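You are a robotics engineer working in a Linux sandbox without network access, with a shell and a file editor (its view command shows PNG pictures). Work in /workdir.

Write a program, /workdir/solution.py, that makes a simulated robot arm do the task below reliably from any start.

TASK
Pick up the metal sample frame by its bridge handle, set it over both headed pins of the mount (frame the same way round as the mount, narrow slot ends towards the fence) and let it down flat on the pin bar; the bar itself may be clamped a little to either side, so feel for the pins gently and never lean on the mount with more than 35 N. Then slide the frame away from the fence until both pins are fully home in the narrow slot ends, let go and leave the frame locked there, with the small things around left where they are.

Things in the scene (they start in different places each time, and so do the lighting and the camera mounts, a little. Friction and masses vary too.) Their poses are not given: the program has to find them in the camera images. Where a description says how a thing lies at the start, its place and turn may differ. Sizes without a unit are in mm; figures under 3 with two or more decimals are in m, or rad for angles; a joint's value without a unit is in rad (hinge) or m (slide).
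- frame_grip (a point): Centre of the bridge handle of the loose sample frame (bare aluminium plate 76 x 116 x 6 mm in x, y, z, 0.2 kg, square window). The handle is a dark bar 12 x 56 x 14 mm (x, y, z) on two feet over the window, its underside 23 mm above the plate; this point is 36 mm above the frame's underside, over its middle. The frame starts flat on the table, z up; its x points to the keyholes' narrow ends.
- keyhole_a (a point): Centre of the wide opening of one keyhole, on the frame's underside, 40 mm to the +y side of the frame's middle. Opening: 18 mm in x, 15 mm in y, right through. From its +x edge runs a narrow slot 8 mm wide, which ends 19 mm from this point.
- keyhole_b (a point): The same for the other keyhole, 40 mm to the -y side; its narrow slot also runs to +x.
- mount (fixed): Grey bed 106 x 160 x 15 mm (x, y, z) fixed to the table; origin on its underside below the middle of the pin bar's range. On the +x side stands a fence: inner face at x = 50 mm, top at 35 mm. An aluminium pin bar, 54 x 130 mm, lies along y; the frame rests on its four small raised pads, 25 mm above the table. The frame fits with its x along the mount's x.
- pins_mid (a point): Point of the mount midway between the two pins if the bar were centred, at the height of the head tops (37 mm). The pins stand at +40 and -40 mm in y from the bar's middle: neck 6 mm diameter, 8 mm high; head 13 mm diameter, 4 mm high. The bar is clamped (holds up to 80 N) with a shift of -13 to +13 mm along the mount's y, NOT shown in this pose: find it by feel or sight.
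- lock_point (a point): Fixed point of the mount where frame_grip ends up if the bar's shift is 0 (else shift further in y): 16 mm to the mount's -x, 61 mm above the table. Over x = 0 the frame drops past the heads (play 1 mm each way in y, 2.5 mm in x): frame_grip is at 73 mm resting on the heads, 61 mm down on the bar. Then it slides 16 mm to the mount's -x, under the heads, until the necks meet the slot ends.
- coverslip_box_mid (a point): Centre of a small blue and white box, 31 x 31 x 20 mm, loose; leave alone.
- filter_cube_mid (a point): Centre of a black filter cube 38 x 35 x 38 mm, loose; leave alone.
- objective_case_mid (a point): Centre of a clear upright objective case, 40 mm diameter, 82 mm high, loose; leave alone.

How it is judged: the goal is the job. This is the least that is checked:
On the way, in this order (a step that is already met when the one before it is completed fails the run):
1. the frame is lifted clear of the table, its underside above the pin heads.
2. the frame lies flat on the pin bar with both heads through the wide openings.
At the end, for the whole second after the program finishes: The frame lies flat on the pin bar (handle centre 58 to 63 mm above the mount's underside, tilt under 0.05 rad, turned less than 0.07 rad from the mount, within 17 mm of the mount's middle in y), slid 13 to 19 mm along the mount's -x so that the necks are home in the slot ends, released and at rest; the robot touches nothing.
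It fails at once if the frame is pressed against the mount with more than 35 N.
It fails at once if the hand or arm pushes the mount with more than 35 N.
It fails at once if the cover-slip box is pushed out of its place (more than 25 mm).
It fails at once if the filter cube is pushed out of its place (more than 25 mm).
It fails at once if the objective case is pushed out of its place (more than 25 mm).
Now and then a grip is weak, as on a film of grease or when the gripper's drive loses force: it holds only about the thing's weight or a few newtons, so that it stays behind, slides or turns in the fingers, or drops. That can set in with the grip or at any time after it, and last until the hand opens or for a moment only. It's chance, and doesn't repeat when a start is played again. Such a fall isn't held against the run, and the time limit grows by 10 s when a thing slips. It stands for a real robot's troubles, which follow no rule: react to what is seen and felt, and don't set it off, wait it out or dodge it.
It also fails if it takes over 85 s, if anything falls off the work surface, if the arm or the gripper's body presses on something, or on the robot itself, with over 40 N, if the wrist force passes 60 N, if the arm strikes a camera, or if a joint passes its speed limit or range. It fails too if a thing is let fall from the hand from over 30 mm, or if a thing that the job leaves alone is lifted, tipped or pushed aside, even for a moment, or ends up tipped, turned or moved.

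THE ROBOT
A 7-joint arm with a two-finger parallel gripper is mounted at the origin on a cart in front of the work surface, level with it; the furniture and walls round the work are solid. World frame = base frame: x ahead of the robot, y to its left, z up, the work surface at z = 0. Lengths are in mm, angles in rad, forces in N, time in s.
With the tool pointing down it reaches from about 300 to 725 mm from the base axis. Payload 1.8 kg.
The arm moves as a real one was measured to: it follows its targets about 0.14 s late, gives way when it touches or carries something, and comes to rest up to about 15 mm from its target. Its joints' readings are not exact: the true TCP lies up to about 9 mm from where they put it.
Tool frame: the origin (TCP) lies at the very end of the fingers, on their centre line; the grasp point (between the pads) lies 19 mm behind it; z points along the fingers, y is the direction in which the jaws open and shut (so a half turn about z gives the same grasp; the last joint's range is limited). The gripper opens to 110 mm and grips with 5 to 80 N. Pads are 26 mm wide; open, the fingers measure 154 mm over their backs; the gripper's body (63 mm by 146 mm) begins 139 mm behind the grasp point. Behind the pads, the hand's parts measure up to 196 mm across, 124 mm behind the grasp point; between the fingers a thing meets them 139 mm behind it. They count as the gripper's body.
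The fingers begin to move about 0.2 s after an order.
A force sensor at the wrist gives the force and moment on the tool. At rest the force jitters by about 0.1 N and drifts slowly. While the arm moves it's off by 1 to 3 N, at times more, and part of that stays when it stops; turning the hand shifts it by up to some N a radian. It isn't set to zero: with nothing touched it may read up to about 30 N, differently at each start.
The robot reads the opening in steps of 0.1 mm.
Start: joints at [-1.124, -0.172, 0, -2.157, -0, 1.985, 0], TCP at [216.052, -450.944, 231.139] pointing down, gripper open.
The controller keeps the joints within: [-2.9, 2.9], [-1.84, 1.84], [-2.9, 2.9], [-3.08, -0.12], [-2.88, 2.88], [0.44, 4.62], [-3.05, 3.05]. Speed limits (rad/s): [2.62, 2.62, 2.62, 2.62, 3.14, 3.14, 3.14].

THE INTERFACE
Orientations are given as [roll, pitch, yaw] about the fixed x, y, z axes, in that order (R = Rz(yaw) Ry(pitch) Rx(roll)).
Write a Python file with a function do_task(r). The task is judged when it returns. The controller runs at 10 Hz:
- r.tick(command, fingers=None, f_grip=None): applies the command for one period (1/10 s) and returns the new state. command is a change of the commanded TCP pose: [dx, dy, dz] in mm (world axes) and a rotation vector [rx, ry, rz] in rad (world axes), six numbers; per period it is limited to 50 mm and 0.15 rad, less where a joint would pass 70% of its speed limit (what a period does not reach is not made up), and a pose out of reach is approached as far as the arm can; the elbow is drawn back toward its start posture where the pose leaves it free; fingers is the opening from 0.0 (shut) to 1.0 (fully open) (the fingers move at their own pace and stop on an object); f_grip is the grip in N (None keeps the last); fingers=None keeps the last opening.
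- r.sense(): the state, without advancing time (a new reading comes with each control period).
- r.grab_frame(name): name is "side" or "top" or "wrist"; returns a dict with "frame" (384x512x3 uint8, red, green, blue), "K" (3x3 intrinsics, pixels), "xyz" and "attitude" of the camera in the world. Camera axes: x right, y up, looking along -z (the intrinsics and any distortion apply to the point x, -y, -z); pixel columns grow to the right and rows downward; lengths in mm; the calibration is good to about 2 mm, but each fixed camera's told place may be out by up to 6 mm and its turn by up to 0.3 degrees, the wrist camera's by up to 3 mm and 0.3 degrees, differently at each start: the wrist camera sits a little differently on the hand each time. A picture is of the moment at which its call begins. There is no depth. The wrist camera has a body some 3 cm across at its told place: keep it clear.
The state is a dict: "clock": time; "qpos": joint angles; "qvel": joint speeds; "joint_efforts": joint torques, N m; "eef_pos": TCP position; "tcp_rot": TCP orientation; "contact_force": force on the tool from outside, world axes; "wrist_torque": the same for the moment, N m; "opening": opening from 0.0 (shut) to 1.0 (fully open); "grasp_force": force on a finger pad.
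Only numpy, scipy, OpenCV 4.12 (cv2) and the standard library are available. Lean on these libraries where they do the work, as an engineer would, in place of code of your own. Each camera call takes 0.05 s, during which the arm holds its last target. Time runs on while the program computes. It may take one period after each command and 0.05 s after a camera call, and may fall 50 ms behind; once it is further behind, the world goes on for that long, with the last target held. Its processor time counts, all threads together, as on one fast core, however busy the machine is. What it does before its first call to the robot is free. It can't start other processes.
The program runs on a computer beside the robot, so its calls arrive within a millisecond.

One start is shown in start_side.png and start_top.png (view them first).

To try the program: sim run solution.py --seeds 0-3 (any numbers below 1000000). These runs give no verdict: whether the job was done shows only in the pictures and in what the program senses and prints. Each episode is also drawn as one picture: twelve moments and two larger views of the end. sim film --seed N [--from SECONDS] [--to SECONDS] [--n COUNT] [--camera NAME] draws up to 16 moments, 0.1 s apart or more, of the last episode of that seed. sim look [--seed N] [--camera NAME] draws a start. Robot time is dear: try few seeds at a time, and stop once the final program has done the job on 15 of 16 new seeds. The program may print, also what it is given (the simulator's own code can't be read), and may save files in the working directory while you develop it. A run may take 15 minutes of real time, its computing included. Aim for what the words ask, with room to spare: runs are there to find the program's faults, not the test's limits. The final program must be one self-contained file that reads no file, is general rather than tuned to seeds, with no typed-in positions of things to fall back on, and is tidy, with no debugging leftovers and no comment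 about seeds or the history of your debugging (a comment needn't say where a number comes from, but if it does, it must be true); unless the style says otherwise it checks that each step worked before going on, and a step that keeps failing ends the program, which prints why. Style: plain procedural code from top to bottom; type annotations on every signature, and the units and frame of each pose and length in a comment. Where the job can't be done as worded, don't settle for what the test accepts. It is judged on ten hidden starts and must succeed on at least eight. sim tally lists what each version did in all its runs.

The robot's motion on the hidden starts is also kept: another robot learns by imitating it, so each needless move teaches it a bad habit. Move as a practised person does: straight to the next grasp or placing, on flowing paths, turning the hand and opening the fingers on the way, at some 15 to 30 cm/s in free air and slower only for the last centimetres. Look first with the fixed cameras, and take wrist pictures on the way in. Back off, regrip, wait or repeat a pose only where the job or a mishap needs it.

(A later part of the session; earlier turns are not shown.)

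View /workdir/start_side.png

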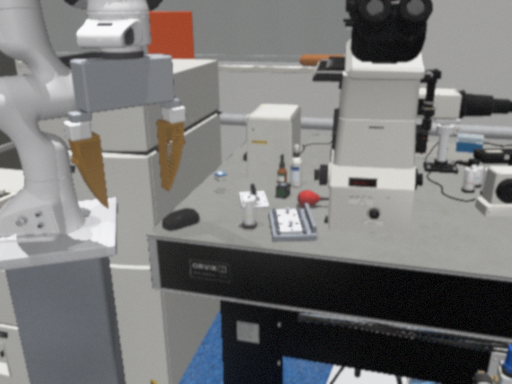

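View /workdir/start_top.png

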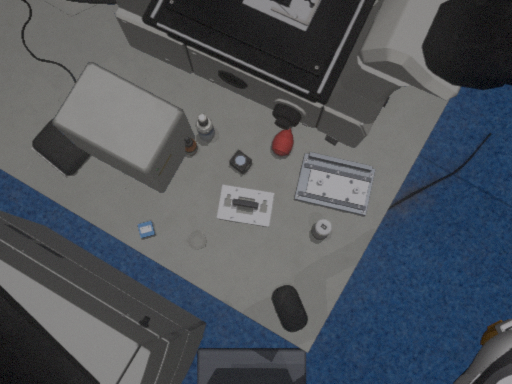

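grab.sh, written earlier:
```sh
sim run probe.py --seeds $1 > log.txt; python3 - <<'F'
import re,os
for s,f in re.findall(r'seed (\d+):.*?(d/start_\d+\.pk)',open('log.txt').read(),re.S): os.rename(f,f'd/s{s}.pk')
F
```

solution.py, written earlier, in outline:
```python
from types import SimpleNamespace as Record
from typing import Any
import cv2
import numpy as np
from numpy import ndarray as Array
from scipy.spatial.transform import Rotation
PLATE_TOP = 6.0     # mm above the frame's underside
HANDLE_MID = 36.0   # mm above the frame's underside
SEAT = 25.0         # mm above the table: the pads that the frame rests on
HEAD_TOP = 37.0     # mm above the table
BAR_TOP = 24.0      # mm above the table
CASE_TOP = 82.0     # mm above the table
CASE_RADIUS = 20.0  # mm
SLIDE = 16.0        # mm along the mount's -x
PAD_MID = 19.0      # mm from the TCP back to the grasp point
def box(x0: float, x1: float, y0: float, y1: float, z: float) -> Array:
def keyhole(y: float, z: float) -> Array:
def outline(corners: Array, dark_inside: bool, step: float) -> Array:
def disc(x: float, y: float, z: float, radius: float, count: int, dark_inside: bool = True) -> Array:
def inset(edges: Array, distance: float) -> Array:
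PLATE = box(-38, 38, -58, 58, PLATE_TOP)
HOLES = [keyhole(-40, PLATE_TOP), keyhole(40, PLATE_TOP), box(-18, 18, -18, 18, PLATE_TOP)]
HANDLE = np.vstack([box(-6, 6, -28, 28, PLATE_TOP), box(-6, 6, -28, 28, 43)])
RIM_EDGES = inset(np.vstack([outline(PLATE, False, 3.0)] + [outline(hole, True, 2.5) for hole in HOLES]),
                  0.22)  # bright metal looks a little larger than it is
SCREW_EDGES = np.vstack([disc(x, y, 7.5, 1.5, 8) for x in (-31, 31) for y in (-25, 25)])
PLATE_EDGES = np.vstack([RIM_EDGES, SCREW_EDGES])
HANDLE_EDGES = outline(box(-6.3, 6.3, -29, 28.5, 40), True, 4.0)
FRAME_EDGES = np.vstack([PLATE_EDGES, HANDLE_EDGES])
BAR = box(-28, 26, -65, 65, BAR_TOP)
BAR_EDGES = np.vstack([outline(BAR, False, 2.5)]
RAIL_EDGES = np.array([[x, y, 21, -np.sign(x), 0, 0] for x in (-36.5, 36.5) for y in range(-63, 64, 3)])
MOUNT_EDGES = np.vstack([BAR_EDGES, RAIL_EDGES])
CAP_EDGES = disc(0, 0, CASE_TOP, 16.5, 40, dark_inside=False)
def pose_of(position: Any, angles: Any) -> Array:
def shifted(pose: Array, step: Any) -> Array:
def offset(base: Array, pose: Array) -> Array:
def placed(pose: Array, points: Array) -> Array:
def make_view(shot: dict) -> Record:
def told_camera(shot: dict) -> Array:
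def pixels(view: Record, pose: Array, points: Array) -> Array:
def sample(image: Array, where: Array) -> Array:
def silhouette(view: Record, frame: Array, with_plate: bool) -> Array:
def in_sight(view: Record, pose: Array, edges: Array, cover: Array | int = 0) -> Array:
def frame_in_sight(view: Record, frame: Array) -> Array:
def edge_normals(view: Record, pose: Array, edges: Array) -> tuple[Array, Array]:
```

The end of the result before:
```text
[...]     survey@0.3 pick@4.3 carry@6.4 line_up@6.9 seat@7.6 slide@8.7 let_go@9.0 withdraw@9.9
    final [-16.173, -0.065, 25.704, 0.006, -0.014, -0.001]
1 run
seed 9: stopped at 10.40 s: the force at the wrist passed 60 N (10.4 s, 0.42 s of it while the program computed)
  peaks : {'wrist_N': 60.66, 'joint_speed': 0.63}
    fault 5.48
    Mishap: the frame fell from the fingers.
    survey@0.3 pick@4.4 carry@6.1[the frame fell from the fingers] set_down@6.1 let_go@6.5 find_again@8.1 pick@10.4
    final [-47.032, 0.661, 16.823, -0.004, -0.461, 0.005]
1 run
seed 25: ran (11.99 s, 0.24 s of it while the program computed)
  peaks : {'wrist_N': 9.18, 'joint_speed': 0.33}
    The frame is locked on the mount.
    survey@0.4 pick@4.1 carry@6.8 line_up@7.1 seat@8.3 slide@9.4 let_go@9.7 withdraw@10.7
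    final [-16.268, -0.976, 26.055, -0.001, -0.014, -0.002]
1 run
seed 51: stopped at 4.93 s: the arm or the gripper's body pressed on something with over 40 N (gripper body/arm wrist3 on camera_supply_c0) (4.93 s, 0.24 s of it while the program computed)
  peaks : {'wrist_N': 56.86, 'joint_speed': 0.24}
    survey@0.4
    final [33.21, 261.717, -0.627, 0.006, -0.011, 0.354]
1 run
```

```bash
cd /workdir; python3 show.py 51 3.0 5 | cut -c1-120; sim film --seed 51 --from 3.4 --to 4.9 --n 6 --camera side;  ls -t pics | head -3; cp pics/$(ls -t pics | head -1) c.png; python3 show.py 9 7.9 10.5 | cut -c1-170; cp a.png b.png; python3 show.py 2 7 21 | cut -c1-170 | awk 'NR%2==0'
```

View /workdir/c.png

View /workdir/b.png

View /workdir/a.png

```text
3.09 pick  [ 459.8   44.9  165.0] e [ 0.4 -0.6  1.5] F [-0.2 -0.2 -0.8] rel [ -23.7  139.7  165.0 -258.4  178.3   -1.3] 
3.19 pick  [ 470.7   66.6  162.0] e [ 0.8 -0.4  1.5] F [ 1.2  2.1  0.9] rel [ -12.9  161.4  162.0 -258.1  178.5   -1.1] 
3.29 pick  [ 480.1   85.7  158.7] e [ 0.6 -0.7  1.1] F [ 1.9  0.9 -0.1] rel [  -3.6  180.6  158.7 -257.9  178.9   -1.0] 
3.39 pick  [ 488.7  102.8  154.5] e [ 0.7 -1.0  1.0] F [-1.5 -0.2 -0.4] rel [   5.0  197.7  154.5 -257.7  179.2   -0.9] 
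3.49 pick  [ 496.4  118.0  149.0] e [ 1.0 -0.9  0.9] F [-0.9 -0.6 -0.1] rel [  12.5  213.0  149.0 -257.5  179.4   -0.8] 
3.59 pick  [ 502.6  131.6  141.7] e [ 0.9 -0.2  0.8] F [-0.9 -0.7  0.1] rel [  18.7  226.6  141.7 -257.4  179.6   -0.7] 
3.74 pick  [ 508.9  146.9  128.8] e [-0.4 -0.1  1.5] F [ 1.1  1.4  1.1] rel [  13.7  243.9  128.2 -257.2  179.7    0.0] 
3.84 pick  [ 513.5  153.0  118.4] e [ 0.6 -1.5  2.0] F [-0.8 -0.9  0.5] rel [  18.3  250.1  117.7 -257.0  180.0   -0.6] 
3.99 pick  [ 517.3  160.8   99.9] e [-0.2 -1.2  2.0] F [-6.3 -6.8 10.1] rel [  22.0  257.9   99.3 -256.9  180.2   -0.3] 
4.09 pick  [ 519.7  156.0   90.6] e [-0.7 -8.5  5.5] F [-0.0 -0.8 -1.6] rel [  24.5  253.1   89.9  256.4 -180.6    1.3] 
4.24 pick  [ 524.3  152.9   75.2] e [ -0.2 -12.2   9.1] F [-1.6 -3.6  2.6] rel [  29.1  250.0   74.5  256.3 -180.7    1.
4.34 pick  [ 527.4  151.4   63.5] e [  0.7 -13.3   9.1] F [-0.4 -2.3  0.3] rel [  32.2  248.5   62.9  256.3 -180.8    2.
4.49 pick  [ 530.5  150.2   58.7] e [  1.6 -14.1  19.5] F [-13.5  -4.2  18.5] rel [  35.3  247.4   58.1  256.9 -180.6   
4.59 pick  [ 531.7  149.7   58.2] e [  2.4 -14.6  27.1] F [-12.5  -3.4  16.9] rel [  36.5  246.8   57.6 -257.1  180.3   
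4.74 pick  [ 534.2  149.5   57.2] e [  5.1 -14.8  34.6] F [-8.7 -2.9 14.3] rel [  39.0  246.7   56.6 -256.5  179.5   -6.
4.84 pick  [ 534.8  149.2   57.0] e [  5.8 -15.1  37.8] F [-8.6 -3.1 12.8] rel [  39.6  246.4   56.4 -256.5  179.4   -7.
pic 3.59 fr 0.82->0.82 [ 0.0 -0.0  0.1 -0.2 -0.4 -0.0] bar False 0.00/3 0.00 [493.9 -96.9   0.6] held [ 0.0  0.0  0.0]
pic 3.84 fr 0.83->0.82 [ 0.0  0.1 -0.2  0.8 -0.2  0.0] bar False 0.00/0 0.00 [493.9 -96.9   0.6] held [ 0.0  0.0  0.0]
pic 4.09 fr 0.84->0.84 [ 0.0  0.0 -0.1  0.4 -0.1 -0.0] bar False 0.00/0 0.00 [493.9 -96.9   0.6] held [ 0.0  0.0  0.0]
pic 4.34 fr 0.85->0.85 [-0.0  0.0 -0.1  0.1 -0.0 -0.0] bar False 0.00/0 0.00 [493.9 -96.9   0.6] held [ 0.0  0.0  0.0]
pic 4.59 fr 0.85->0.85 [-0.0 -0.0  0.0 -0.2  0.0  0.0] bar False 0.00/0 0.00 [493.9 -96.9   0.6] held [ 0.0  0.0  0.0]
pic 4.84 fr 0.85->0.85 [ 0.0  0.0 -0.0  0.0 -0.0 -0.0] bar False 0.00/0 0.00 [493.9 -96.9   0.6] held [ 0.0  0.0  0.0]
picture: /workdir/pics/part_1_51.png
part_1_51.png
film_41_51.png
film_40_25.png
8.12 find_ [ 554.3   23.1  129.8] e [ 0.4 -1.4 -0.2] F [-0.9  0.1  0.4] rel [ -9.1  -4.9 109.3  -0.6  -0.1  -0.7] o88.0 g0
8.22 pick  [ 554.3   23.6  129.7] e [ 0.3 -0.8 -0.3] F [-0.6  0.3  0.6] rel [ -9.2  -4.3 109.2  -0.5  -0.1  -0.8] o88.0 g0
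8.32 pick  [ 553.7   24.1  129.0] e [-0.2 -0.3 -1.0] F [-0.3 -0.0  0.9] rel [ -9.7  -3.9 108.5  -0.4  -0.1  -0.8] o88.0 g0
8.42 pick  [ 552.7   24.8  127.1] e [-0.0  0.3 -2.3] F [ 0.2  0.3 -0.6] rel [-10.6  -3.2 106.6  -0.2  -0.8  -1.0] o62.1 g0
8.52 pick  [ 550.8   25.2  124.6] e [ 1.5  0.4 -3.1] F [ 0.2 -0.5  1.4] rel [-12.2  -2.8 104.1  -0.1  -2.9  -1.0] o46.2 g0
8.62 pick  [ 546.4   26.2  121.6] e [ 3.0  0.8 -3.1] F [ 0.4  0.3 -0.4] rel [-16.0  -2.0 101.1  -0.1  -6.6  -0.8] o44.2 g0
8.72 pick  [ 538.8   27.4  118.2] e [ 3.8  1.3 -2.3] F [-0.2  0.9  0.4] rel [-22.6  -1.0  97.8  -0.2 -11.9  -0.4] o44.0 g0
8.82 pick  [ 528.8   28.5  114.1] e [ 3.8  1.5 -1.4] F [ 0.3 -0.2  0.0] rel [-31.6  -0.2  93.8  -0.3 -18.3   0.0] o44.0 g0
8.97 pick  [ 510.4   29.0  105.8] e [ 0.5  0.6  0.8] F [-1.7 -0.3 -1.4] rel [-48.5  -0.3  85.9  -0.3 -27.1  -0.3] o44.0 g0
9.07 pick  [ 504.8   28.8   99.6] e [ 3.0 -0.4  3.3] F [-1.1 -0.6  0.0] rel [-52.8  -0.6  80.0  -0.7 -34.8   0.0] o44.0 g0
9.22 pick  [ 491.6   30.7   82.9] e [-3.5  0.6  1.3] F [-1.2  0.8  0.5] rel [-64.9   0.8  63.7  -1.0 -41.5   0.5] o44.0 g0
9.32 pick  [ 490.0   28.7   74.6] e [-4.6 -1.6  3.0] F [-0.9 -0.1 -1.5] rel [-66.0  -1.4  55.6  -1.9 -44.5   0.7] o44.0 g0
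9.47 pick  [ 493.7   24.6   62.6] e [-5.1 -5.7  4.6] F [ 1.2 -1.3 -0.5] rel [-62.0  -5.5  43.7  -2.6 -45.9   0.4] o44.0 g0
9.57 pick  [ 495.6   22.7   55.4] e [-7.1 -7.5  5.0] F [ 0.6 -0.1  0.6] rel [-60.1  -7.4  36.5  -2.9 -45.6   0.4] o44.0 g0
9.72 pick  [ 499.6   21.5   48.9] e [-7.4 -8.6  7.3] F [ 0.8  0.0  0.8] rel [-56.0  -8.5  30.0  -3.0 -45.6   0.3] o44.0 g0
9.82 pick  [ 502.1   21.8   46.2] e [-6.8 -8.2  8.1] F [ 1.1 -0.2  1.3] rel [-53.5  -8.2  27.3  -3.1 -45.8   0.6] o44.0 g0
9.92 pick  [ 503.4   22.9   43.3] e [-6.3 -7.1  7.0] F [ 1.1  0.2  1.2] rel [-52.2  -7.0  24.4  -3.1 -45.9   0.7] o44.0 g0
10.02 pick  [ 504.4   24.3   41.0] e [-5.5 -5.6  4.9] F [ 1.0  0.4  0.4] rel [-51.3  -5.5  22.1  -2.6 -46.0  -0.1] o44.0 g0
10.12 pick  [ 505.6   26.3   38.9] e [-4.2 -3.6  2.9] F [ 0.6  0.3  1.0] rel [-50.1  -3.4  20.0  -2.4 -46.0  -0.0] o44.0 g0
10.22 pick  [ 506.9   27.5   36.8] e [-2.9 -2.3  0.8] F [ 0.7  1.2  0.9] rel [-48.9  -2.1  17.9  -2.2 -45.9   0.3] o18.1 g0
10.32 pick  [ 508.8   27.8   36.1] e [-0.9 -2.0  0.2] F [-34.4  -0.3  46.8] rel [-46.9  -1.7  17.3  -1.9 -46.4   0.3] o9.5 g50
pic 8.82 fr 0.73->0.73 [-0.0  0.0  0.0  0.2 -0.1 -0.1] bar True 0.66/81 0.67 [ 563.1   27.4    3.1] held [  0.3   0.5  17.4]
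pic 9.07 fr 0.81->0.81 [ 0.0  0.0  0.0 -0.1 -0.2 -0.0] bar True 0.73/52 0.62 [ 563.1   27.4    3.1] held [  0.3   0.5  17.4]
pic 9.32 fr 0.77->0.77 [ 0.0 -0.0  0.1 -0.4  0.0  0.0] bar True 0.71/51 0.51 [ 563.1   27.4    3.1] held [  0.3   0.5  17.4]
pic 9.57 fr 0.78->0.78 [-0.0  0.0 -0.0 -0.0  0.0  0.0] bar True 0.77/48 0.64 [ 563.1   27.4    3.1] held [  0.3   0.5  17.4]
pic 10.32 fr 0.84->0.84 [-0.0  0.1  0.5  2.1  0.1 -0.1] bar True 0.61/54 0.59 [ 563.1   27.4    3.1] held [-2.1  0.8 17.7]
7.16 carry [ 558.0 -143.1   77.8] e [ 0.7 -0.2  3.8] F [-2.4  2.4 15.1] rel [-0.2  6.8 35.4 -0.5  0.6  0.2] o8.9 g50
7.36 let_g [ 558.4 -143.1   78.1] e [-1.1 -0.4 -0.5] F [-0.5  0.3  0.6] rel [ 0.2  6.8 35.7 -0.4  0.6  0.2] o8.8 g50
7.61 find_ [ 559.0 -143.2   78.8] e [-0.5 -0.5  0.1] F [-0.2  0.5  0.9] rel [ 0.8  6.6 36.4 -0.4  0.5  0.2] o43.5 g0
7.81 find_ [ 559.1 -143.3   80.4] e [-0.3 -0.6  0.3] F [-0.9  0.2  0.3] rel [ 0.8  6.5 38.0 -0.4  0.7  0.2] o69.9 g0
8.01 find_ [ 559.9 -143.6   88.9] e [ 0.4 -0.9 -2.6] F [-0.4  0.6  0.6] rel [ 1.5  6.2 46.5 -0.3  1.0  0.2] o87.8 g0
8.21 find_ [ 559.1 -143.3  108.4] e [-0.1 -1.7 -2.3] F [-1.0  0.1  0.3] rel [ 0.7  6.6 66.0 -0.3  1.0  0.2] o88.0 g0
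8.41 find_ [ 558.0 -140.6  125.6] e [-0.4 -1.8 -0.2] F [ 0.1  0.4  1.1] rel [-0.1  9.4 83.2 -0.2  0.7  0.3] o88.0 g0
8.61 find_ [ 557.8 -138.6  129.9] e [ 0.0 -1.8 -0.1] F [-0.3  0.2 -0.1] rel [-0.0 11.4 87.5 -0.2  0.5  0.5] o88.0 g0
9.08 find_ [ 557.9 -137.9  129.9] e [ 0.2 -1.2 -0.1] F [-0.2  0.4  0.3] rel [ 0.1 11.7 87.6 -0.2  0.5  0.4] o88.0 g0
9.33 pick  [ 558.0 -137.0  129.8] e [ 0.3 -0.6  0.1] F [ 0.1 -0.2  0.6] rel [ 0.2 12.6 87.5 -0.1  0.5  0.2] o79.0 g0
9.58 pick  [ 557.3 -132.0  122.8] e [-0.2 -0.9  1.8] F [-0.1 -0.4 -0.2] rel [-0.0 17.6 80.5 -0.2  0.3  0.4] o44.2 g0
9.83 pick  [ 556.9 -131.0  102.1] e [-0.6 -0.5  1.9] F [-0.2 -0.0 -0.5] rel [-0.2 18.7 59.7 -0.2  0.1  0.4] o44.0 g0
10.08 pick  [ 557.7 -130.9   76.4] e [ 0.2 -0.4  0.3] F [-0.4  0.5  0.2] rel [ 0.6 18.8 34.1 -0.1  0.0  0.5] o44.0 g0
10.28 pick  [ 557.9 -130.8   62.0] e [ 0.3 -0.2 -0.8] F [-0.1  0.5 -0.3] rel [ 0.8 18.9 19.7 -0.1  0.0  0.5] o44.0 g0
10.48 pick  [ 557.3 -130.5   57.5] e [-0.3  0.1 -0.2] F [-0.6  0.7 -0.1] rel [ 0.1 19.3 15.2 -0.0  0.2  0.5] o44.0 g0
10.68 pick  [ 557.6 -130.2   57.6] e [ 0.1  0.4  0.1] F [-0.4  0.8 -0.1] rel [ 0.6 19.6 15.3 -0.1  0.1  0.5] o44.0 g0
10.88 pick  [ 557.6 -130.0   57.6] e [ 0.1  0.6  0.1] F [-1.2  0.4  1.3] rel [ 0.6 19.7 15.2 -0.0  0.1  0.4] o9.5 g50
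11.18 carry [ 557.8 -130.0   57.8] e [ 0.3  0.5 -0.1] F [-0.1  0.5 -2.1] rel [   0.5   12.7   39.0    0.9   -0.7 -313.8] o9.5 g50
11.43 carry [ 558.1 -130.0   67.9] e [ 0.6  0.5 -3.8] F [ 0.3  1.6 -2.4] rel [   0.8   12.5   49.0    1.1   -0.8 -314.0] o9.5 g50
11.68 carry [ 558.4 -130.4   93.2] e [ 1.0  0.2 -1.3] F [-0.7 -0.1 -0.5] rel [   1.1   12.2   74.4    1.2   -1.0 -313.9] o9.5 g50
11.93 carry [ 557.7 -130.3  103.8] e [ 0.4  0.4  1.3] F [ 0.8  0.1 -0.3] rel [   0.3   12.4   85.1    1.5   -1.1 -312.7] o9.5 g50
12.18 carry [ 557.7 -130.4  103.8] e [ 0.3  0.4  1.4] F [ 0.3  0.3 -0.6] rel [   0.2   12.3   85.1    1.4   -1.1 -309.3] o9.5 g50
12.43 carry [ 557.6 -130.6  103.7] e [ 0.1  0.6  1.4] F [-0.2  0.2 -0.1] rel [   0.3   12.1   85.0    1.4   -1.2 -303.3] o9.5 g50
12.68 carry [ 557.2 -130.5  102.6] e [-0.4  1.0  0.4] F [-0.3  0.2  0.7] rel [   0.1   12.2   84.0    1.1   -1.1 -294.3] o9.5 g50
12.93 carry [ 557.0 -131.0  102.5] e [-0.6  1.0  0.2] F [-0.4 -0.0 -0.0] rel [   0.1   11.8   84.0    1.0   -1.1 -282.6] o9.5 g50
13.18 carry [ 556.2 -133.8  101.9] e [-1.3 -1.1 -0.2] F [ 0.5 -0.7 -0.8] rel [  -1.0    9.2   83.4    0.8   -1.0 -267.6] o9.5 g50
13.43 carry [ 556.2 -134.8  101.9] e [-1.2 -1.4 -0.2] F [-0.5  0.3 -0.3] rel [  -1.1    8.3   83.1    0.8   -0.9 -250.4] o9.5 g50
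13.68 carry [ 556.8 -135.1  102.0] e [-0.6 -0.7 -0.1] F [ 0.4 -0.8  0.2] rel [  -0.3    8.1   82.5    0.8   -0.5 -231.3] o9.5 g50
13.93 carry [ 556.8 -135.5  102.7] e [-0.8 -0.2  0.2] F [ 0.3  0.3  0.2] rel [  -0.2    8.1   82.8    0.7   -0.1 -210.3] o9.5 g50
14.18 carry [ 557.2 -136.0  102.9] e [-0.3  0.4 -0.1] F [-0.3  0.2  0.4] rel [   1.2    8.0   83.4    0.9   -0.0 -188.2] o9.5 g50
14.43 carry [ 557.8 -136.6  103.5] e [ 0.4  0.9  0.2] F [ 0.0 -0.8 -0.2] rel [   1.9    7.8   83.8    0.9    0.1 -164.6] o9.5 g50
14.68 carry [ 557.2 -138.2  103.4] e [ 0.3  0.7  0.1] F [ 0.2  0.5  1.0] rel [   0.4    6.7   83.5    0.8    0.1 -140.6] o9.5 g50
14.93 carry [ 556.9 -139.8  103.3] e [ 0.1  0.3  0.0] F [-0.8  0.1 -0.4] rel [   0.5    5.6   83.6    0.5    0.0 -116.5] o9.5 g50
15.18 carry [ 557.5 -140.9  103.2] e [ 0.1  0.5 -0.1] F [-0.1  1.7 -0.1] rel [  0.6   4.9  83.5   0.4   0.0 -93.2] o9.5 g50
15.43 carry [ 557.2 -142.3  103.3] e [-0.1  0.4  0.0] F [ 0.3 -0.3  0.4] rel [  0.1   3.9  83.5   0.3   0.0 -72.5] o9.5 g50
15.68 carry [ 557.0 -143.3  103.4] e [-0.5  0.4  0.1] F [ 0.6  0.6  0.6] rel [ -0.3   3.2  83.4   0.2   0.0 -54.1] o9.5 g50
15.93 carry [ 557.4 -144.1  103.5] e [-0.2  0.5  0.2] F [ 0.9  0.2 -0.0] rel [ -0.0   2.6  83.3   0.1   0.0 -38.3] o9.5 g50
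16.18 carry [ 557.3 -144.8  103.5] e [-0.4  0.6 -0.0] F [-0.6  0.0 -0.6] rel [ -0.4   2.0  83.0   0.1   0.0 -25.3] o9.5 g50
16.43 carry [ 557.7 -145.3  103.9] e [-0.1  0.7  0.2] F [-0.1 -0.1 -0.2] rel [ -0.2   1.6  83.3   0.0  -0.0 -14.9] o9.5 g50
16.68 carry [ 557.9 -145.4  104.1] e [-0.1  1.1  0.1] F [-0.7  0.1 -0.6] rel [-0.0  1.5 83.6  0.0 -0.0 -7.3] o9.5 g50
16.93 carry [ 558.2 -145.5  104.4] e [ 0.2  1.2  0.2] F [-0.1 -0.3  0.6] rel [ 0.2  1.4 83.9  0.0 -0.1 -2.2] o9.5 g50
17.18 carry [ 557.6 -146.0  100.8] e [-0.4  0.8 -0.2] F [-1.1 -0.1  0.2] rel [-0.5  0.9 80.5  0.1  0.3 -0.2] o9.5 g50
17.43 carry [ 560.1 -147.2   88.8] e [ 1.9 -0.4  1.4] F [ 0.2  0.2 -0.4] rel [ 1.8 -0.6 68.6  0.1  0.0  0.2] o9.5 g50
17.68 carry [ 559.3 -147.8   70.9] e [ 1.0 -0.9  0.1] F [-0.6 -0.5 -1.0] rel [ 1.1 -1.0 50.9  0.2  0.0  0.2] o9.5 g50
17.93 seat  [ 558.6 -147.2   62.8] e [ 0.4 -0.4 -0.5] F [ 0.1  0.0  0.4] rel [ 0.5 -0.4 42.8  0.2  0.1  0.4] o9.5 g50
18.18 seat  [ 558.6 -147.3   61.2] e [ 0.4 -0.5  1.1] F [ 0.8 -0.1  0.6] rel [ 0.6 -0.4 41.6  0.1 -0.0  0.7] o9.5 g50
18.43 seat  [ 557.9 -147.3   54.2] e [-0.1 -0.4  0.9] F [ 0.3  0.6  0.6] rel [ 0.1 -0.3 34.9  0.0 -0.0  0.8] o9.5 g50
18.68 seat  [ 558.2 -147.2   45.6] e [ 0.3 -0.3  0.4] F [-0.7  1.5  5.2] rel [ 0.2 -0.3 26.5  0.0 -0.0  0.2] o9.5 g50
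18.93 slide [ 558.4 -147.3   45.5] e [ 0.5 -0.4  1.5] F [-0.5  0.5  4.3] rel [ 0.5 -0.3 26.4 -0.0 -0.1  0.2] o9.5 g50
19.13 slide [ 558.3 -147.3   45.4] e [ 2.1 -0.3  1.5] F [ 1.3  1.1  4.0] rel [ 0.4 -0.4 26.4 -0.1 -0.2  0.2] o9.5 g50
19.33 slide [ 555.8 -148.0   45.5] e [ 5.2 -0.5  1.4] F [ 2.1  0.5  3.4] rel [-2.1 -0.9 26.4 -0.4 -0.6  0.0] o9.5 g50
19.53 slide [ 551.4 -148.8   45.6] e [ 9.0 -0.6  1.6] F [ 4.7  0.6  2.1] rel [-6.4 -1.4 26.5 -0.5 -1.5 -0.1] o9.5 g50
19.73 slide [ 550.7 -148.8   46.0] e [15.8 -0.1  1.9] F [ 8.1  0.5 -0.0] rel [-6.9 -1.4 26.9 -0.8 -2.4 -0.0] o9.5 g50
19.93 slide [ 550.6 -148.9   46.0] e [ 19.9   0.2   2.0] F [ 8.9  0.6 -0.5] rel [-7.0 -1.5 27.0 -0.9 -3.0 -0.0] o9.5 g50
20.13 slide [ 550.4 -148.8   46.1] e [ 21.4   0.4   2.0] F [ 9.6  0.6 -0.7] rel [-7.0 -1.4 27.0 -1.0 -3.2 -0.0] o9.5 g50
20.33 slide [ 550.2 -148.8   46.2] e [ 24.2   0.6   2.1] F [10.9  0.5 -0.8] rel [-7.2 -1.5 27.1 -1.1 -3.7  0.0] o9.5 g50
20.53 slide [ 550.0 -148.9   46.3] e [ 26.9   0.8   2.3] F [12.0  0.8 -1.9] rel [-7.3 -1.5 27.3 -1.2 -4.2  0.0] o9.5 g50
20.73 let_g [ 551.2 -148.5   46.7] e [ 1.3  0.4  0.3] F [ 3.1 -1.1 -0.8] rel [-6.0 -1.3 27.6 -1.4 -4.6  0.2] o9.5 g50
20.98 pick  [ 550.5 -147.6   46.4] e [ 0.6  1.4  0.0] F [ 0.3  0.1  1.7] rel [-6.7 -0.3 27.3 -1.4 -4.3  0.3] o43.5 g0
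pic 7.46 fr 0.36->0.40 [ 0.3 -0.6  3.4 -0.2 -0.2  0.2] bar True 0.64/36 0.79 [ 558.5 -143.4    2.0] held [-6.7 -0.3 40.4]
pic 9.18 fr 0.83->0.83 [-0.0 -0.0  0.1  0.3  0.0  0.0] bar True 0.90/26 0.80 [ 558.5 -143.1    1.9] held [-6.7 -0.3 40.4]
pic 9.68 fr 0.75->0.75 [-0.0 -0.0 -0.1  0.1  0.0 -0.0] bar True 0.87/28 0.87 [ 558.5 -143.1    1.9] held [-6.7 -0.3 40.4]
pic 10.88 fr 0.60->0.60 [-0.0 -0.3  0.4 -3.8 -0.3 -0.1] bar True 0.80/26 0.86 [ 558.5 -143.1    1.9] held [  0.5   0.1  17.1]
pic 11.28 fr 0.61->0.61 [-0.0 -0.3  0.6 -4.0 -0.3 -0.1] bar True 0.83/26 0.87 [ 558.3 -143.2    1.9] held [  0.5   0.1  17.1]
pic 11.78 fr 0.53->0.54 [-0.0 -0.4  0.5 -4.1 -0.4  0.2] bar True 0.76/31 0.88 [ 558.5 -143.2    1.7] held [  0.5   0.1  17.1]
pic 12.28 fr 0.61->0.62 [-0.0 -0.4  0.5 -4.0 -0.4  0.2] bar True 0.79/31 0.86 [ 558.5 -143.2    1.6] held [  0.5   0.1  17.1]
pic 12.78 fr 0.63->0.64 [-0.0 -0.4  0.3 -3.9 -0.3  0.2] bar True 0.83/26 0.86 [ 558.1 -143.3    1.4] held [  0.5   0.1  17.1]
pic 13.28 fr 0.79->0.82 [-0.1 -0.4  0.5 -3.8 -0.3  0.2] bar True 0.76/26 0.81 [ 558.2 -143.5    1.7] held [  0.5   0.1  17.1]
pic 13.78 fr 0.79->0.82 [-0.1 -0.5  0.0 -3.9 -0.4  0.2] bar True 0.78/29 0.73 [ 558.0 -143.8    2.8] held [  0.5   0.1  17.1]
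pic 14.28 fr 0.76->0.78 [-0.1 -0.4  0.6 -3.2 -0.3  0.1] bar True 0.80/55 0.65 [ 557.1 -144.5    2.6] held [  0.5   0.1  17.1]
pic 14.78 fr 0.73->0.75 [-0.0 -0.5  0.4 -3.6 -0.2  0.2] bar True 0.79/45 0.79 [ 557.4 -145.2    2.6] held [  0.5   0.1  17.1]
pic 15.28 fr 0.75->0.77 [-0.1 -0.5 -0.1 -3.3 -0.1  0.1] bar True 0.80/14 0.78 [ 557.8 -145.7    2.7] held [  0.5   0.1  17.1]
pic 15.78 fr 0.73->0.76 [-0.1 -0.3 -0.2 -2.3 -0.1 -0.0] bar True 0.84/15 0.82 [ 557.9 -146.2    3.1] held [  0.5   0.1  17.1]
pic 16.28 fr 0.74->0.78 [-0.2 -0.3 -0.1 -2.1 -0.1 -0.0] bar True 0.78/25 0.68 [ 558.1 -146.3    3.5] held [  0.5   0.1  17.1]
pic 16.78 fr 0.76->0.79 [-0.1 -0.3  0.6 -3.4 -0.1  0.2] bar True 0.74/34 0.77 [ 558.3 -146.3    3.4] held [  0.5   0.1  17.1]
pic 17.28 fr 0.77->0.82 [-0.3 -0.3 -0.1 -2.2 -0.3  0.1] bar True 0.79/32 0.89 [ 558.3 -146.2    3.1] held [  0.5   0.1  17.1]
pic 17.78 fr 0.78->0.81 [-0.1 -0.4  0.5 -4.0 -0.1  0.1] bar True 0.73/37 0.76 [ 558.1 -146.3    2.9] held [  0.5   0.1  17.1]
pic 18.28 fr 0.78->0.82 [-0.1 -0.3  0.0 -3.0 -0.1  0.0] bar True 0.74/37 0.70 [ 557.9 -146.5    2.3] held [  0.5   0.1  17.1]
pic 18.68 fr 0.78->0.80 [-0.1 -0.3  0.1 -3.3 -0.1 -0.0] bar True 0.76/35 0.78 [ 558.0 -146.5    2.0] held [  0.5   0.1  17.1]
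```

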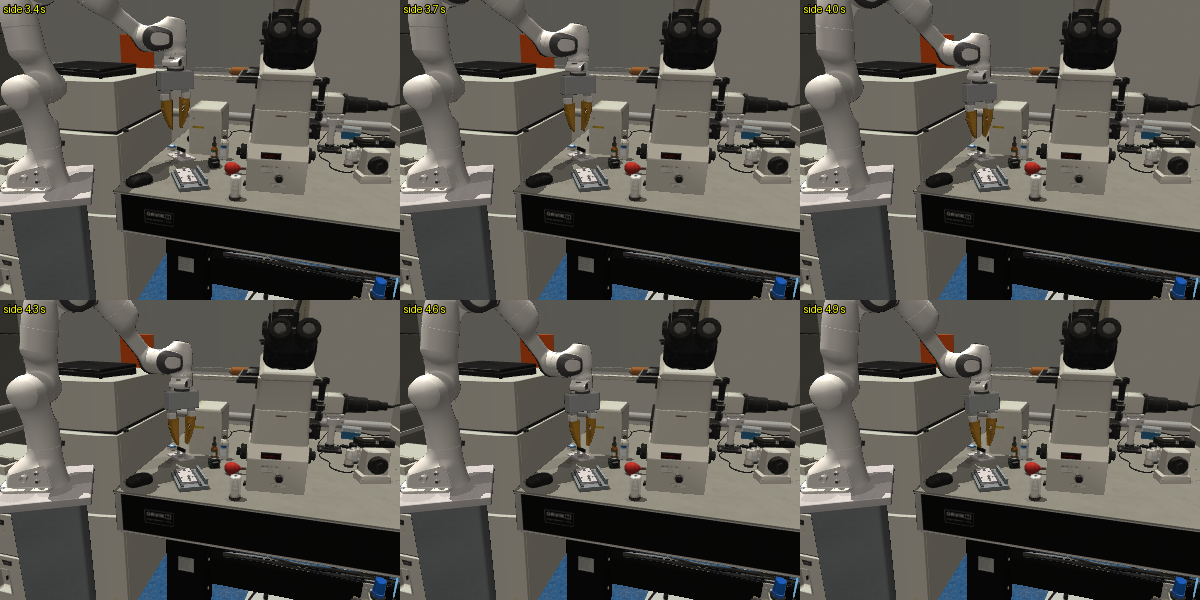

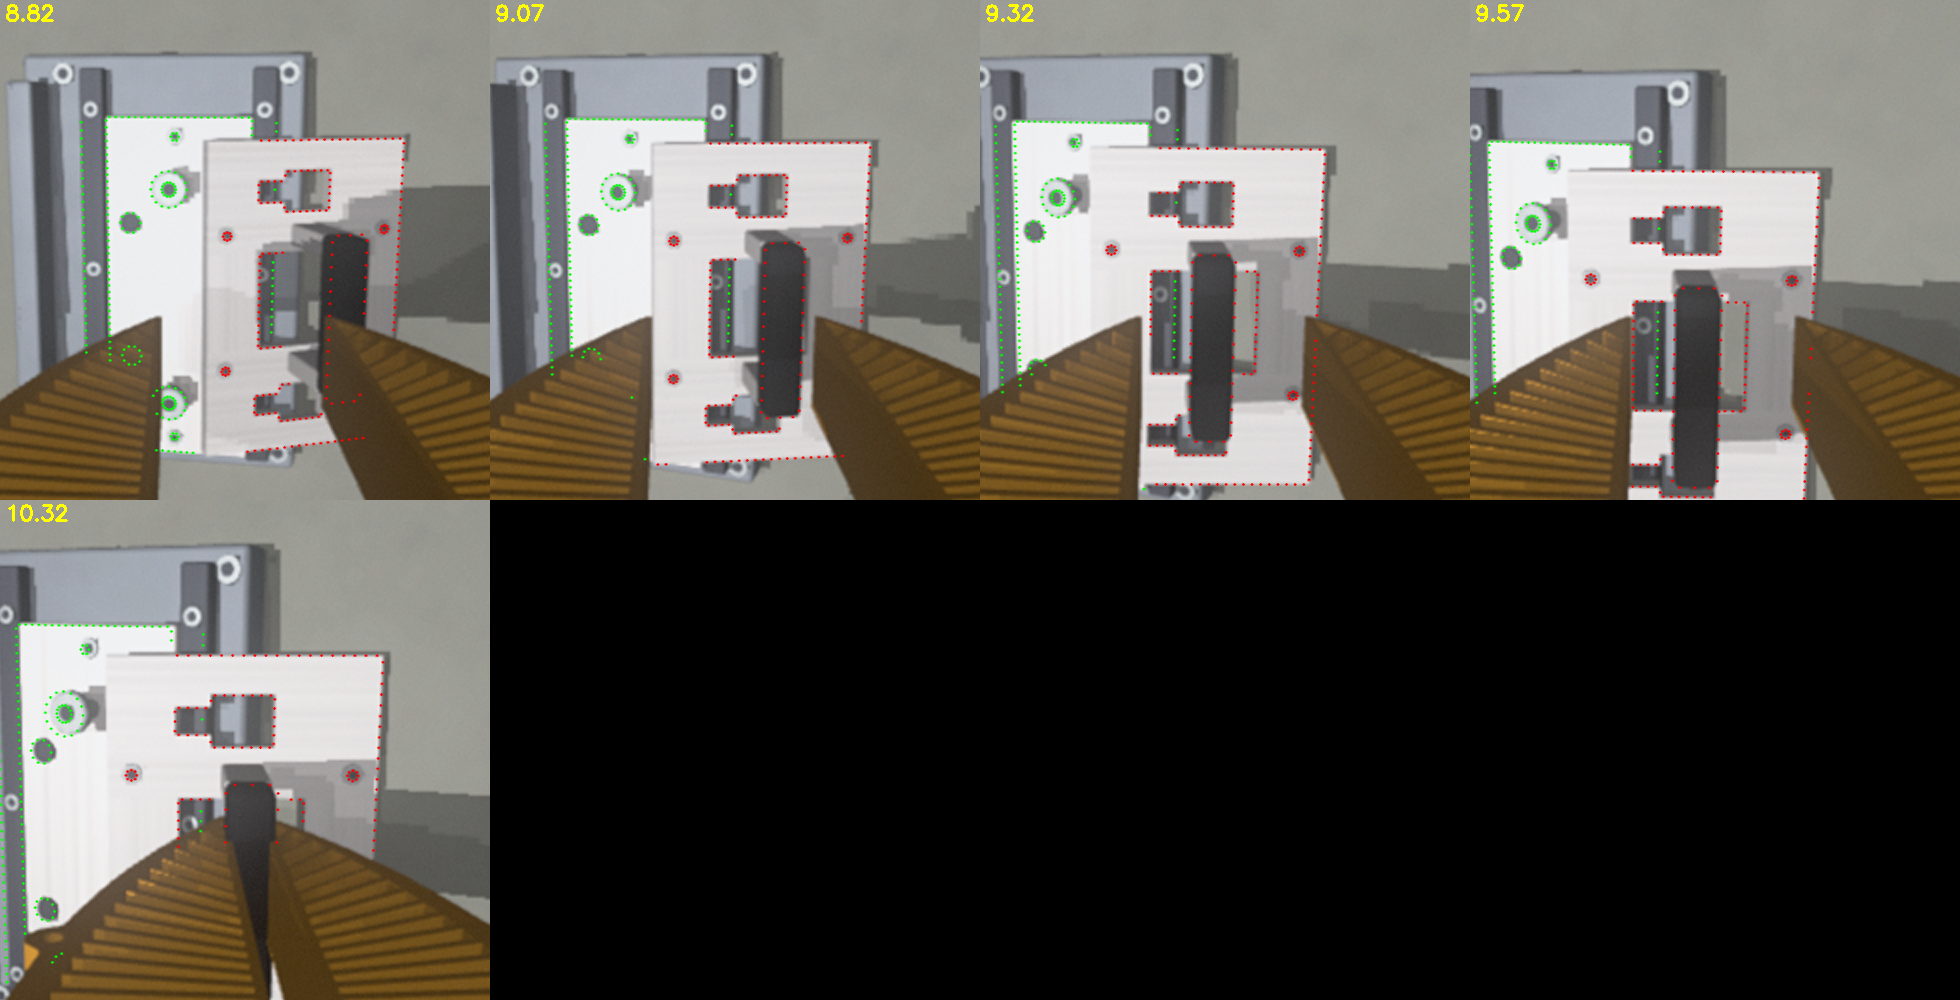

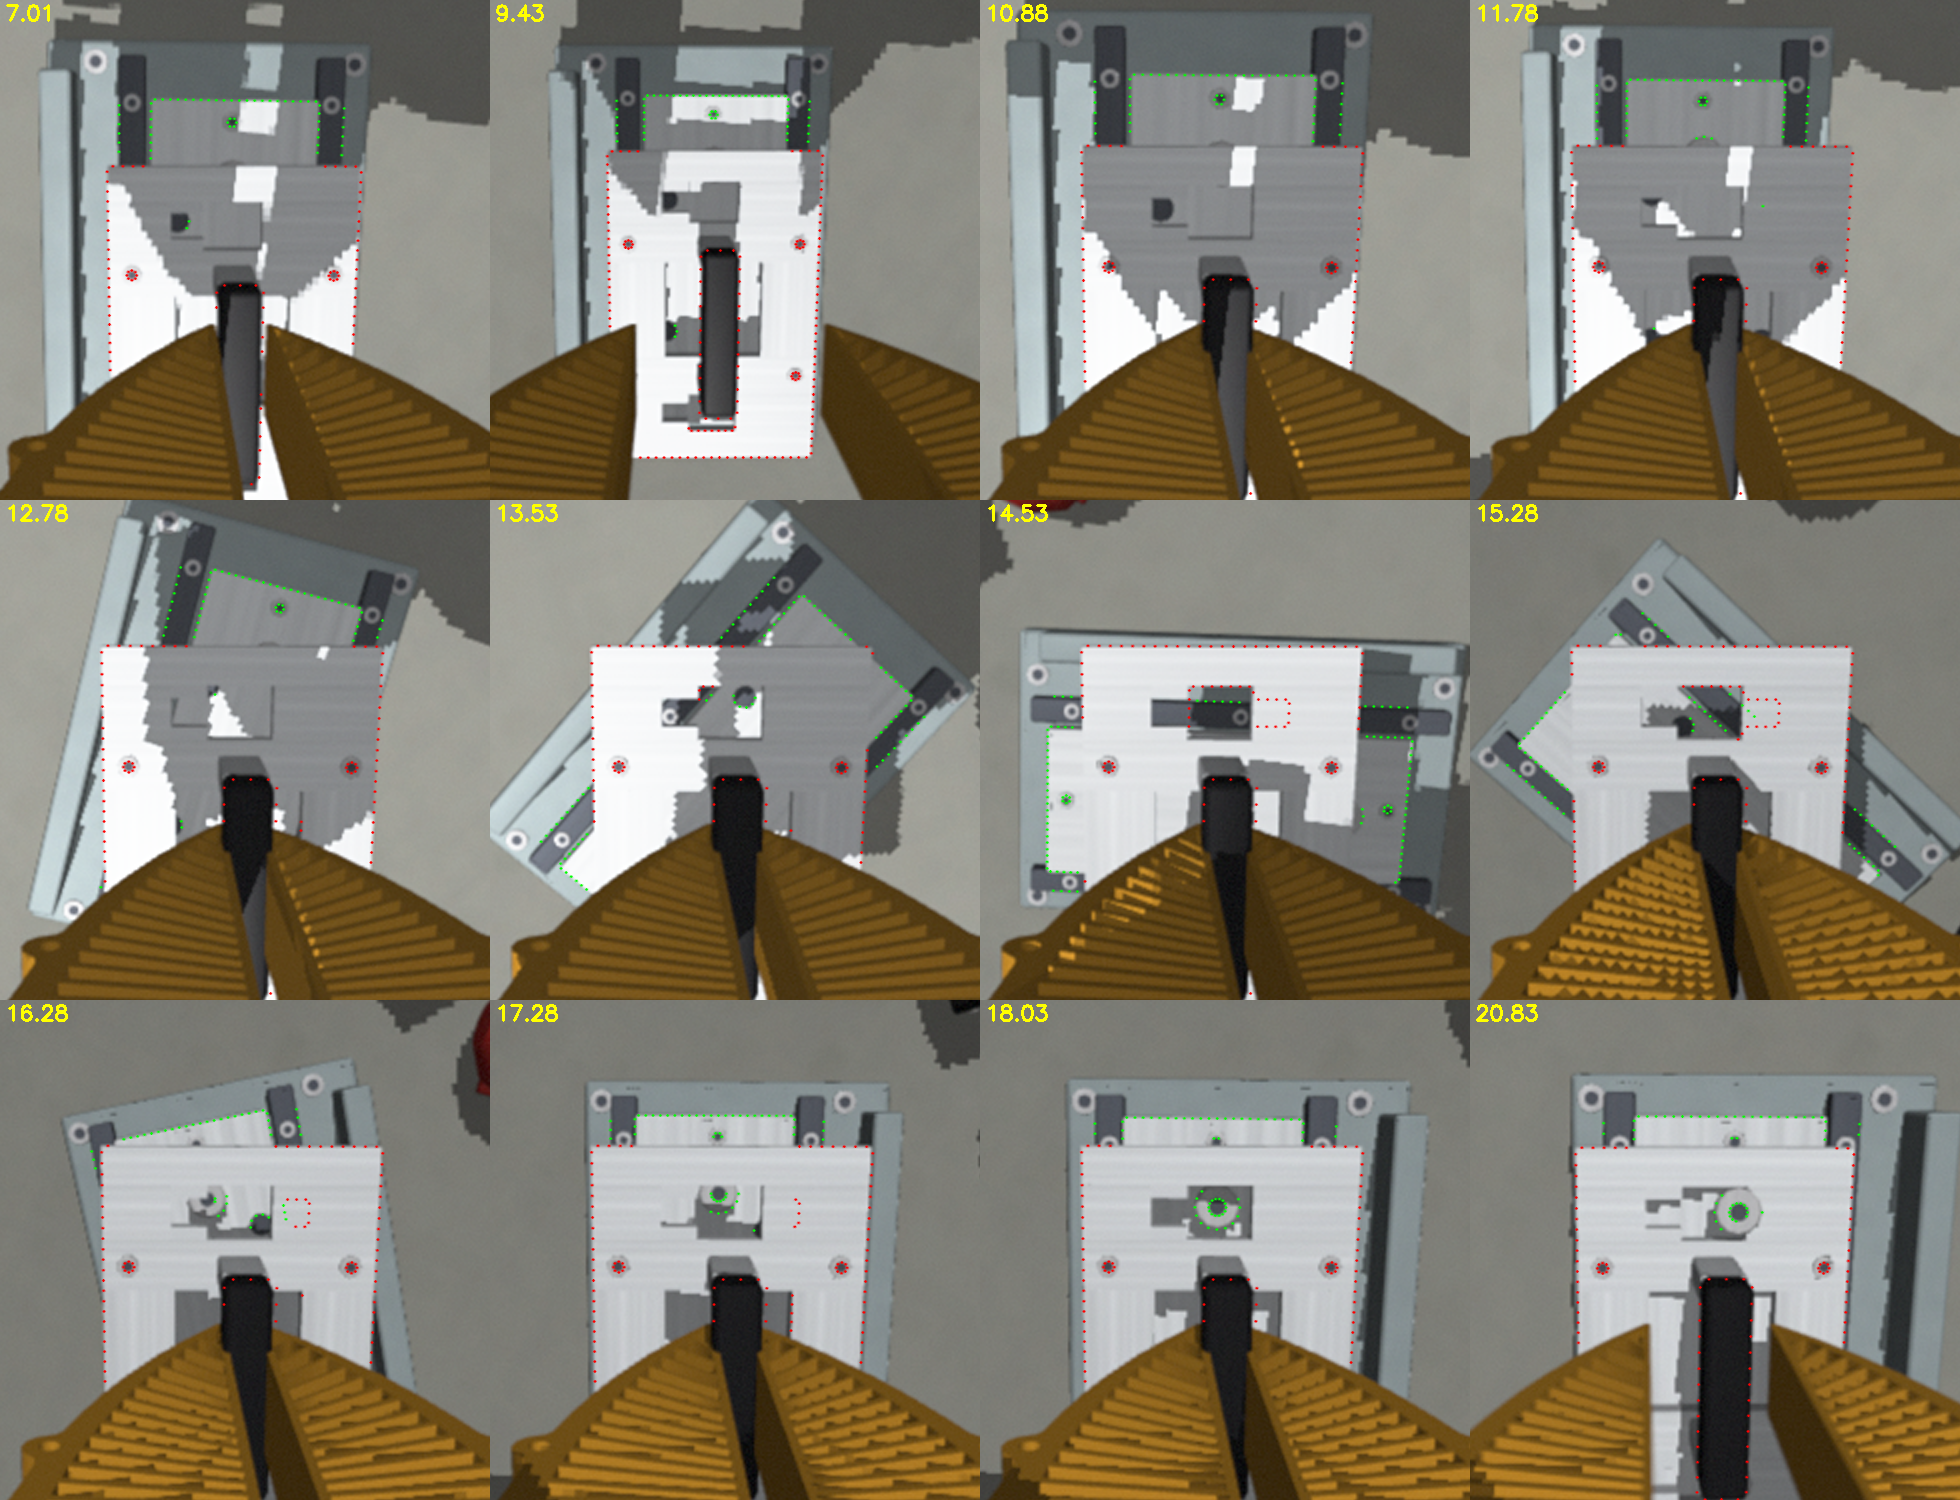

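```bash
cd /workdir; bash grab.sh 51; cat > t6.py <<'E'
import pickle
from solution import *
np.set_printoptions(precision=1,suppress=True,linewidth=220)
d=pickle.load(open('d/s51.pk','rb'));v=make_view(d['top']);w=make_view(d['side'])
def up(sh,x0,y0,x1,y1,S): return cv2.resize(sh['frame'][y0:y1,x0:x1,::-1],None,fx=S,fy=S,interpolation=cv2.INTER_CUBIC)
a=up(d['top'],30,40,230,240,4);b=up(d['side'],20,0,320,240,4)[:800]
tcp0=pose_of(d['s']['eef_pos'],d['s']['tcp_rot'])
for z in(-143,-158,-230):
  for q in pixels(w,tcp0,box(-32,32,-73,73,z)): cv2.circle(b,tuple(np.int32((q-[20,0]+.5)*4)),3,(0,0,255),-1)
for z in(0,200,220,240,260):
  for q in pixels(w,np.eye(4),np.array([[570,191,z],[678,135,z]])): cv2.circle(b,tuple(np.int32((q-[20,0]+.5)*4)),3,(0,255,0),-1)
  for q in pixels(v,np.eye(4),np.array([[570,191,z],[678,135,z]])): cv2.circle(a,tuple(np.int32((q-[30,40]+.5)*4)),3,(0,255,0),-1)
cv2.imwrite('a.png',np.hstack([a,b]))
L,P=pickle.load(open('d/r51.pk','rb'))
for l in L[-12:]: print(l['s']['clock'],l['s']['eef_pos'],l['s']['tcp_rot']*100,l['F'],(l['s']['wrist_torque']-L[-14]['s']['wrist_torque'])*1000)
print(P[-2]['frame'][:3,3],find_on_table(v,FRAME_EDGES,np.arange(-1,1,.1))[1][:3,3])
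cv2.imwrite('b.png',np.hstack([p['shot']['frame'][:,:,::-1] for p in P[1::2]]))
E
python3 t6.py
```

View /workdir/a.png

View /workdir/b.png

```text
3.4917 [496.4 118.  149. ] [-313.6   -0.2 -122.3] [-0.9 -0.6 -0.1] [-25.6 -28.3  -6.4]
3.5917 [502.6 131.6 141.7] [-313.6   -0.1 -122.4] [-0.9 -0.7  0.1] [  3.5 -29.9   2.9]
3.7417 [508.9 146.9 128.8] [-313.8    0.3 -122.5] [1.1 1.4 1.1] [-6.4 30.5  6.3]
3.8417 [513.5 153.  118.4] [-313.6   -0.1 -122.7] [-0.8 -0.9  0.5] [-58.7 -11.5   9.5]
3.9917 [517.3 160.8  99.9] [-313.8    0.  -122.9] [-6.3 -6.8 10.1] [-1510.7  1008.   -306.7]
4.0917 [519.7 156.   90.6] [-314.1   -1.  -123.3] [-0.  -0.8 -1.6] [-890.6  634.6 -113.6]
4.2417 [524.3 152.9  75.2] [-314.1   -1.2 -123.4] [-1.6 -3.6  2.6] [-1248.2   809.6  -202.6]
4.3417 [527.4 151.4  63.5] [-313.7   -1.4 -123.4] [-0.4 -2.3  0.3] [-1344.7   628.7  -247.9]
4.4917 [530.5 150.2  58.7] [-312.9   -2.  -123.1] [-13.5  -4.2  18.5] [-1541.   2303.7  -109. ]
4.5917 [531.7 149.7  58.2] [-312.3   -2.5 -122.9] [-12.5  -3.4  16.9] [-1586.1  2775.    -75.2]
4.7417 [534.2 149.5  57.2] [-310.8   -3.  -122.7] [-8.7 -2.9 14.3] [-1658.5  2960.8  -100. ]
4.8417 [534.8 149.2  57. ] [-310.6   -3.3 -122.7] [-8.6 -3.1 12.8] [-1901.3  3460.2  -131.1]
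[528.6 164.5   0.3] [518.6 166.2  -0. ]
```

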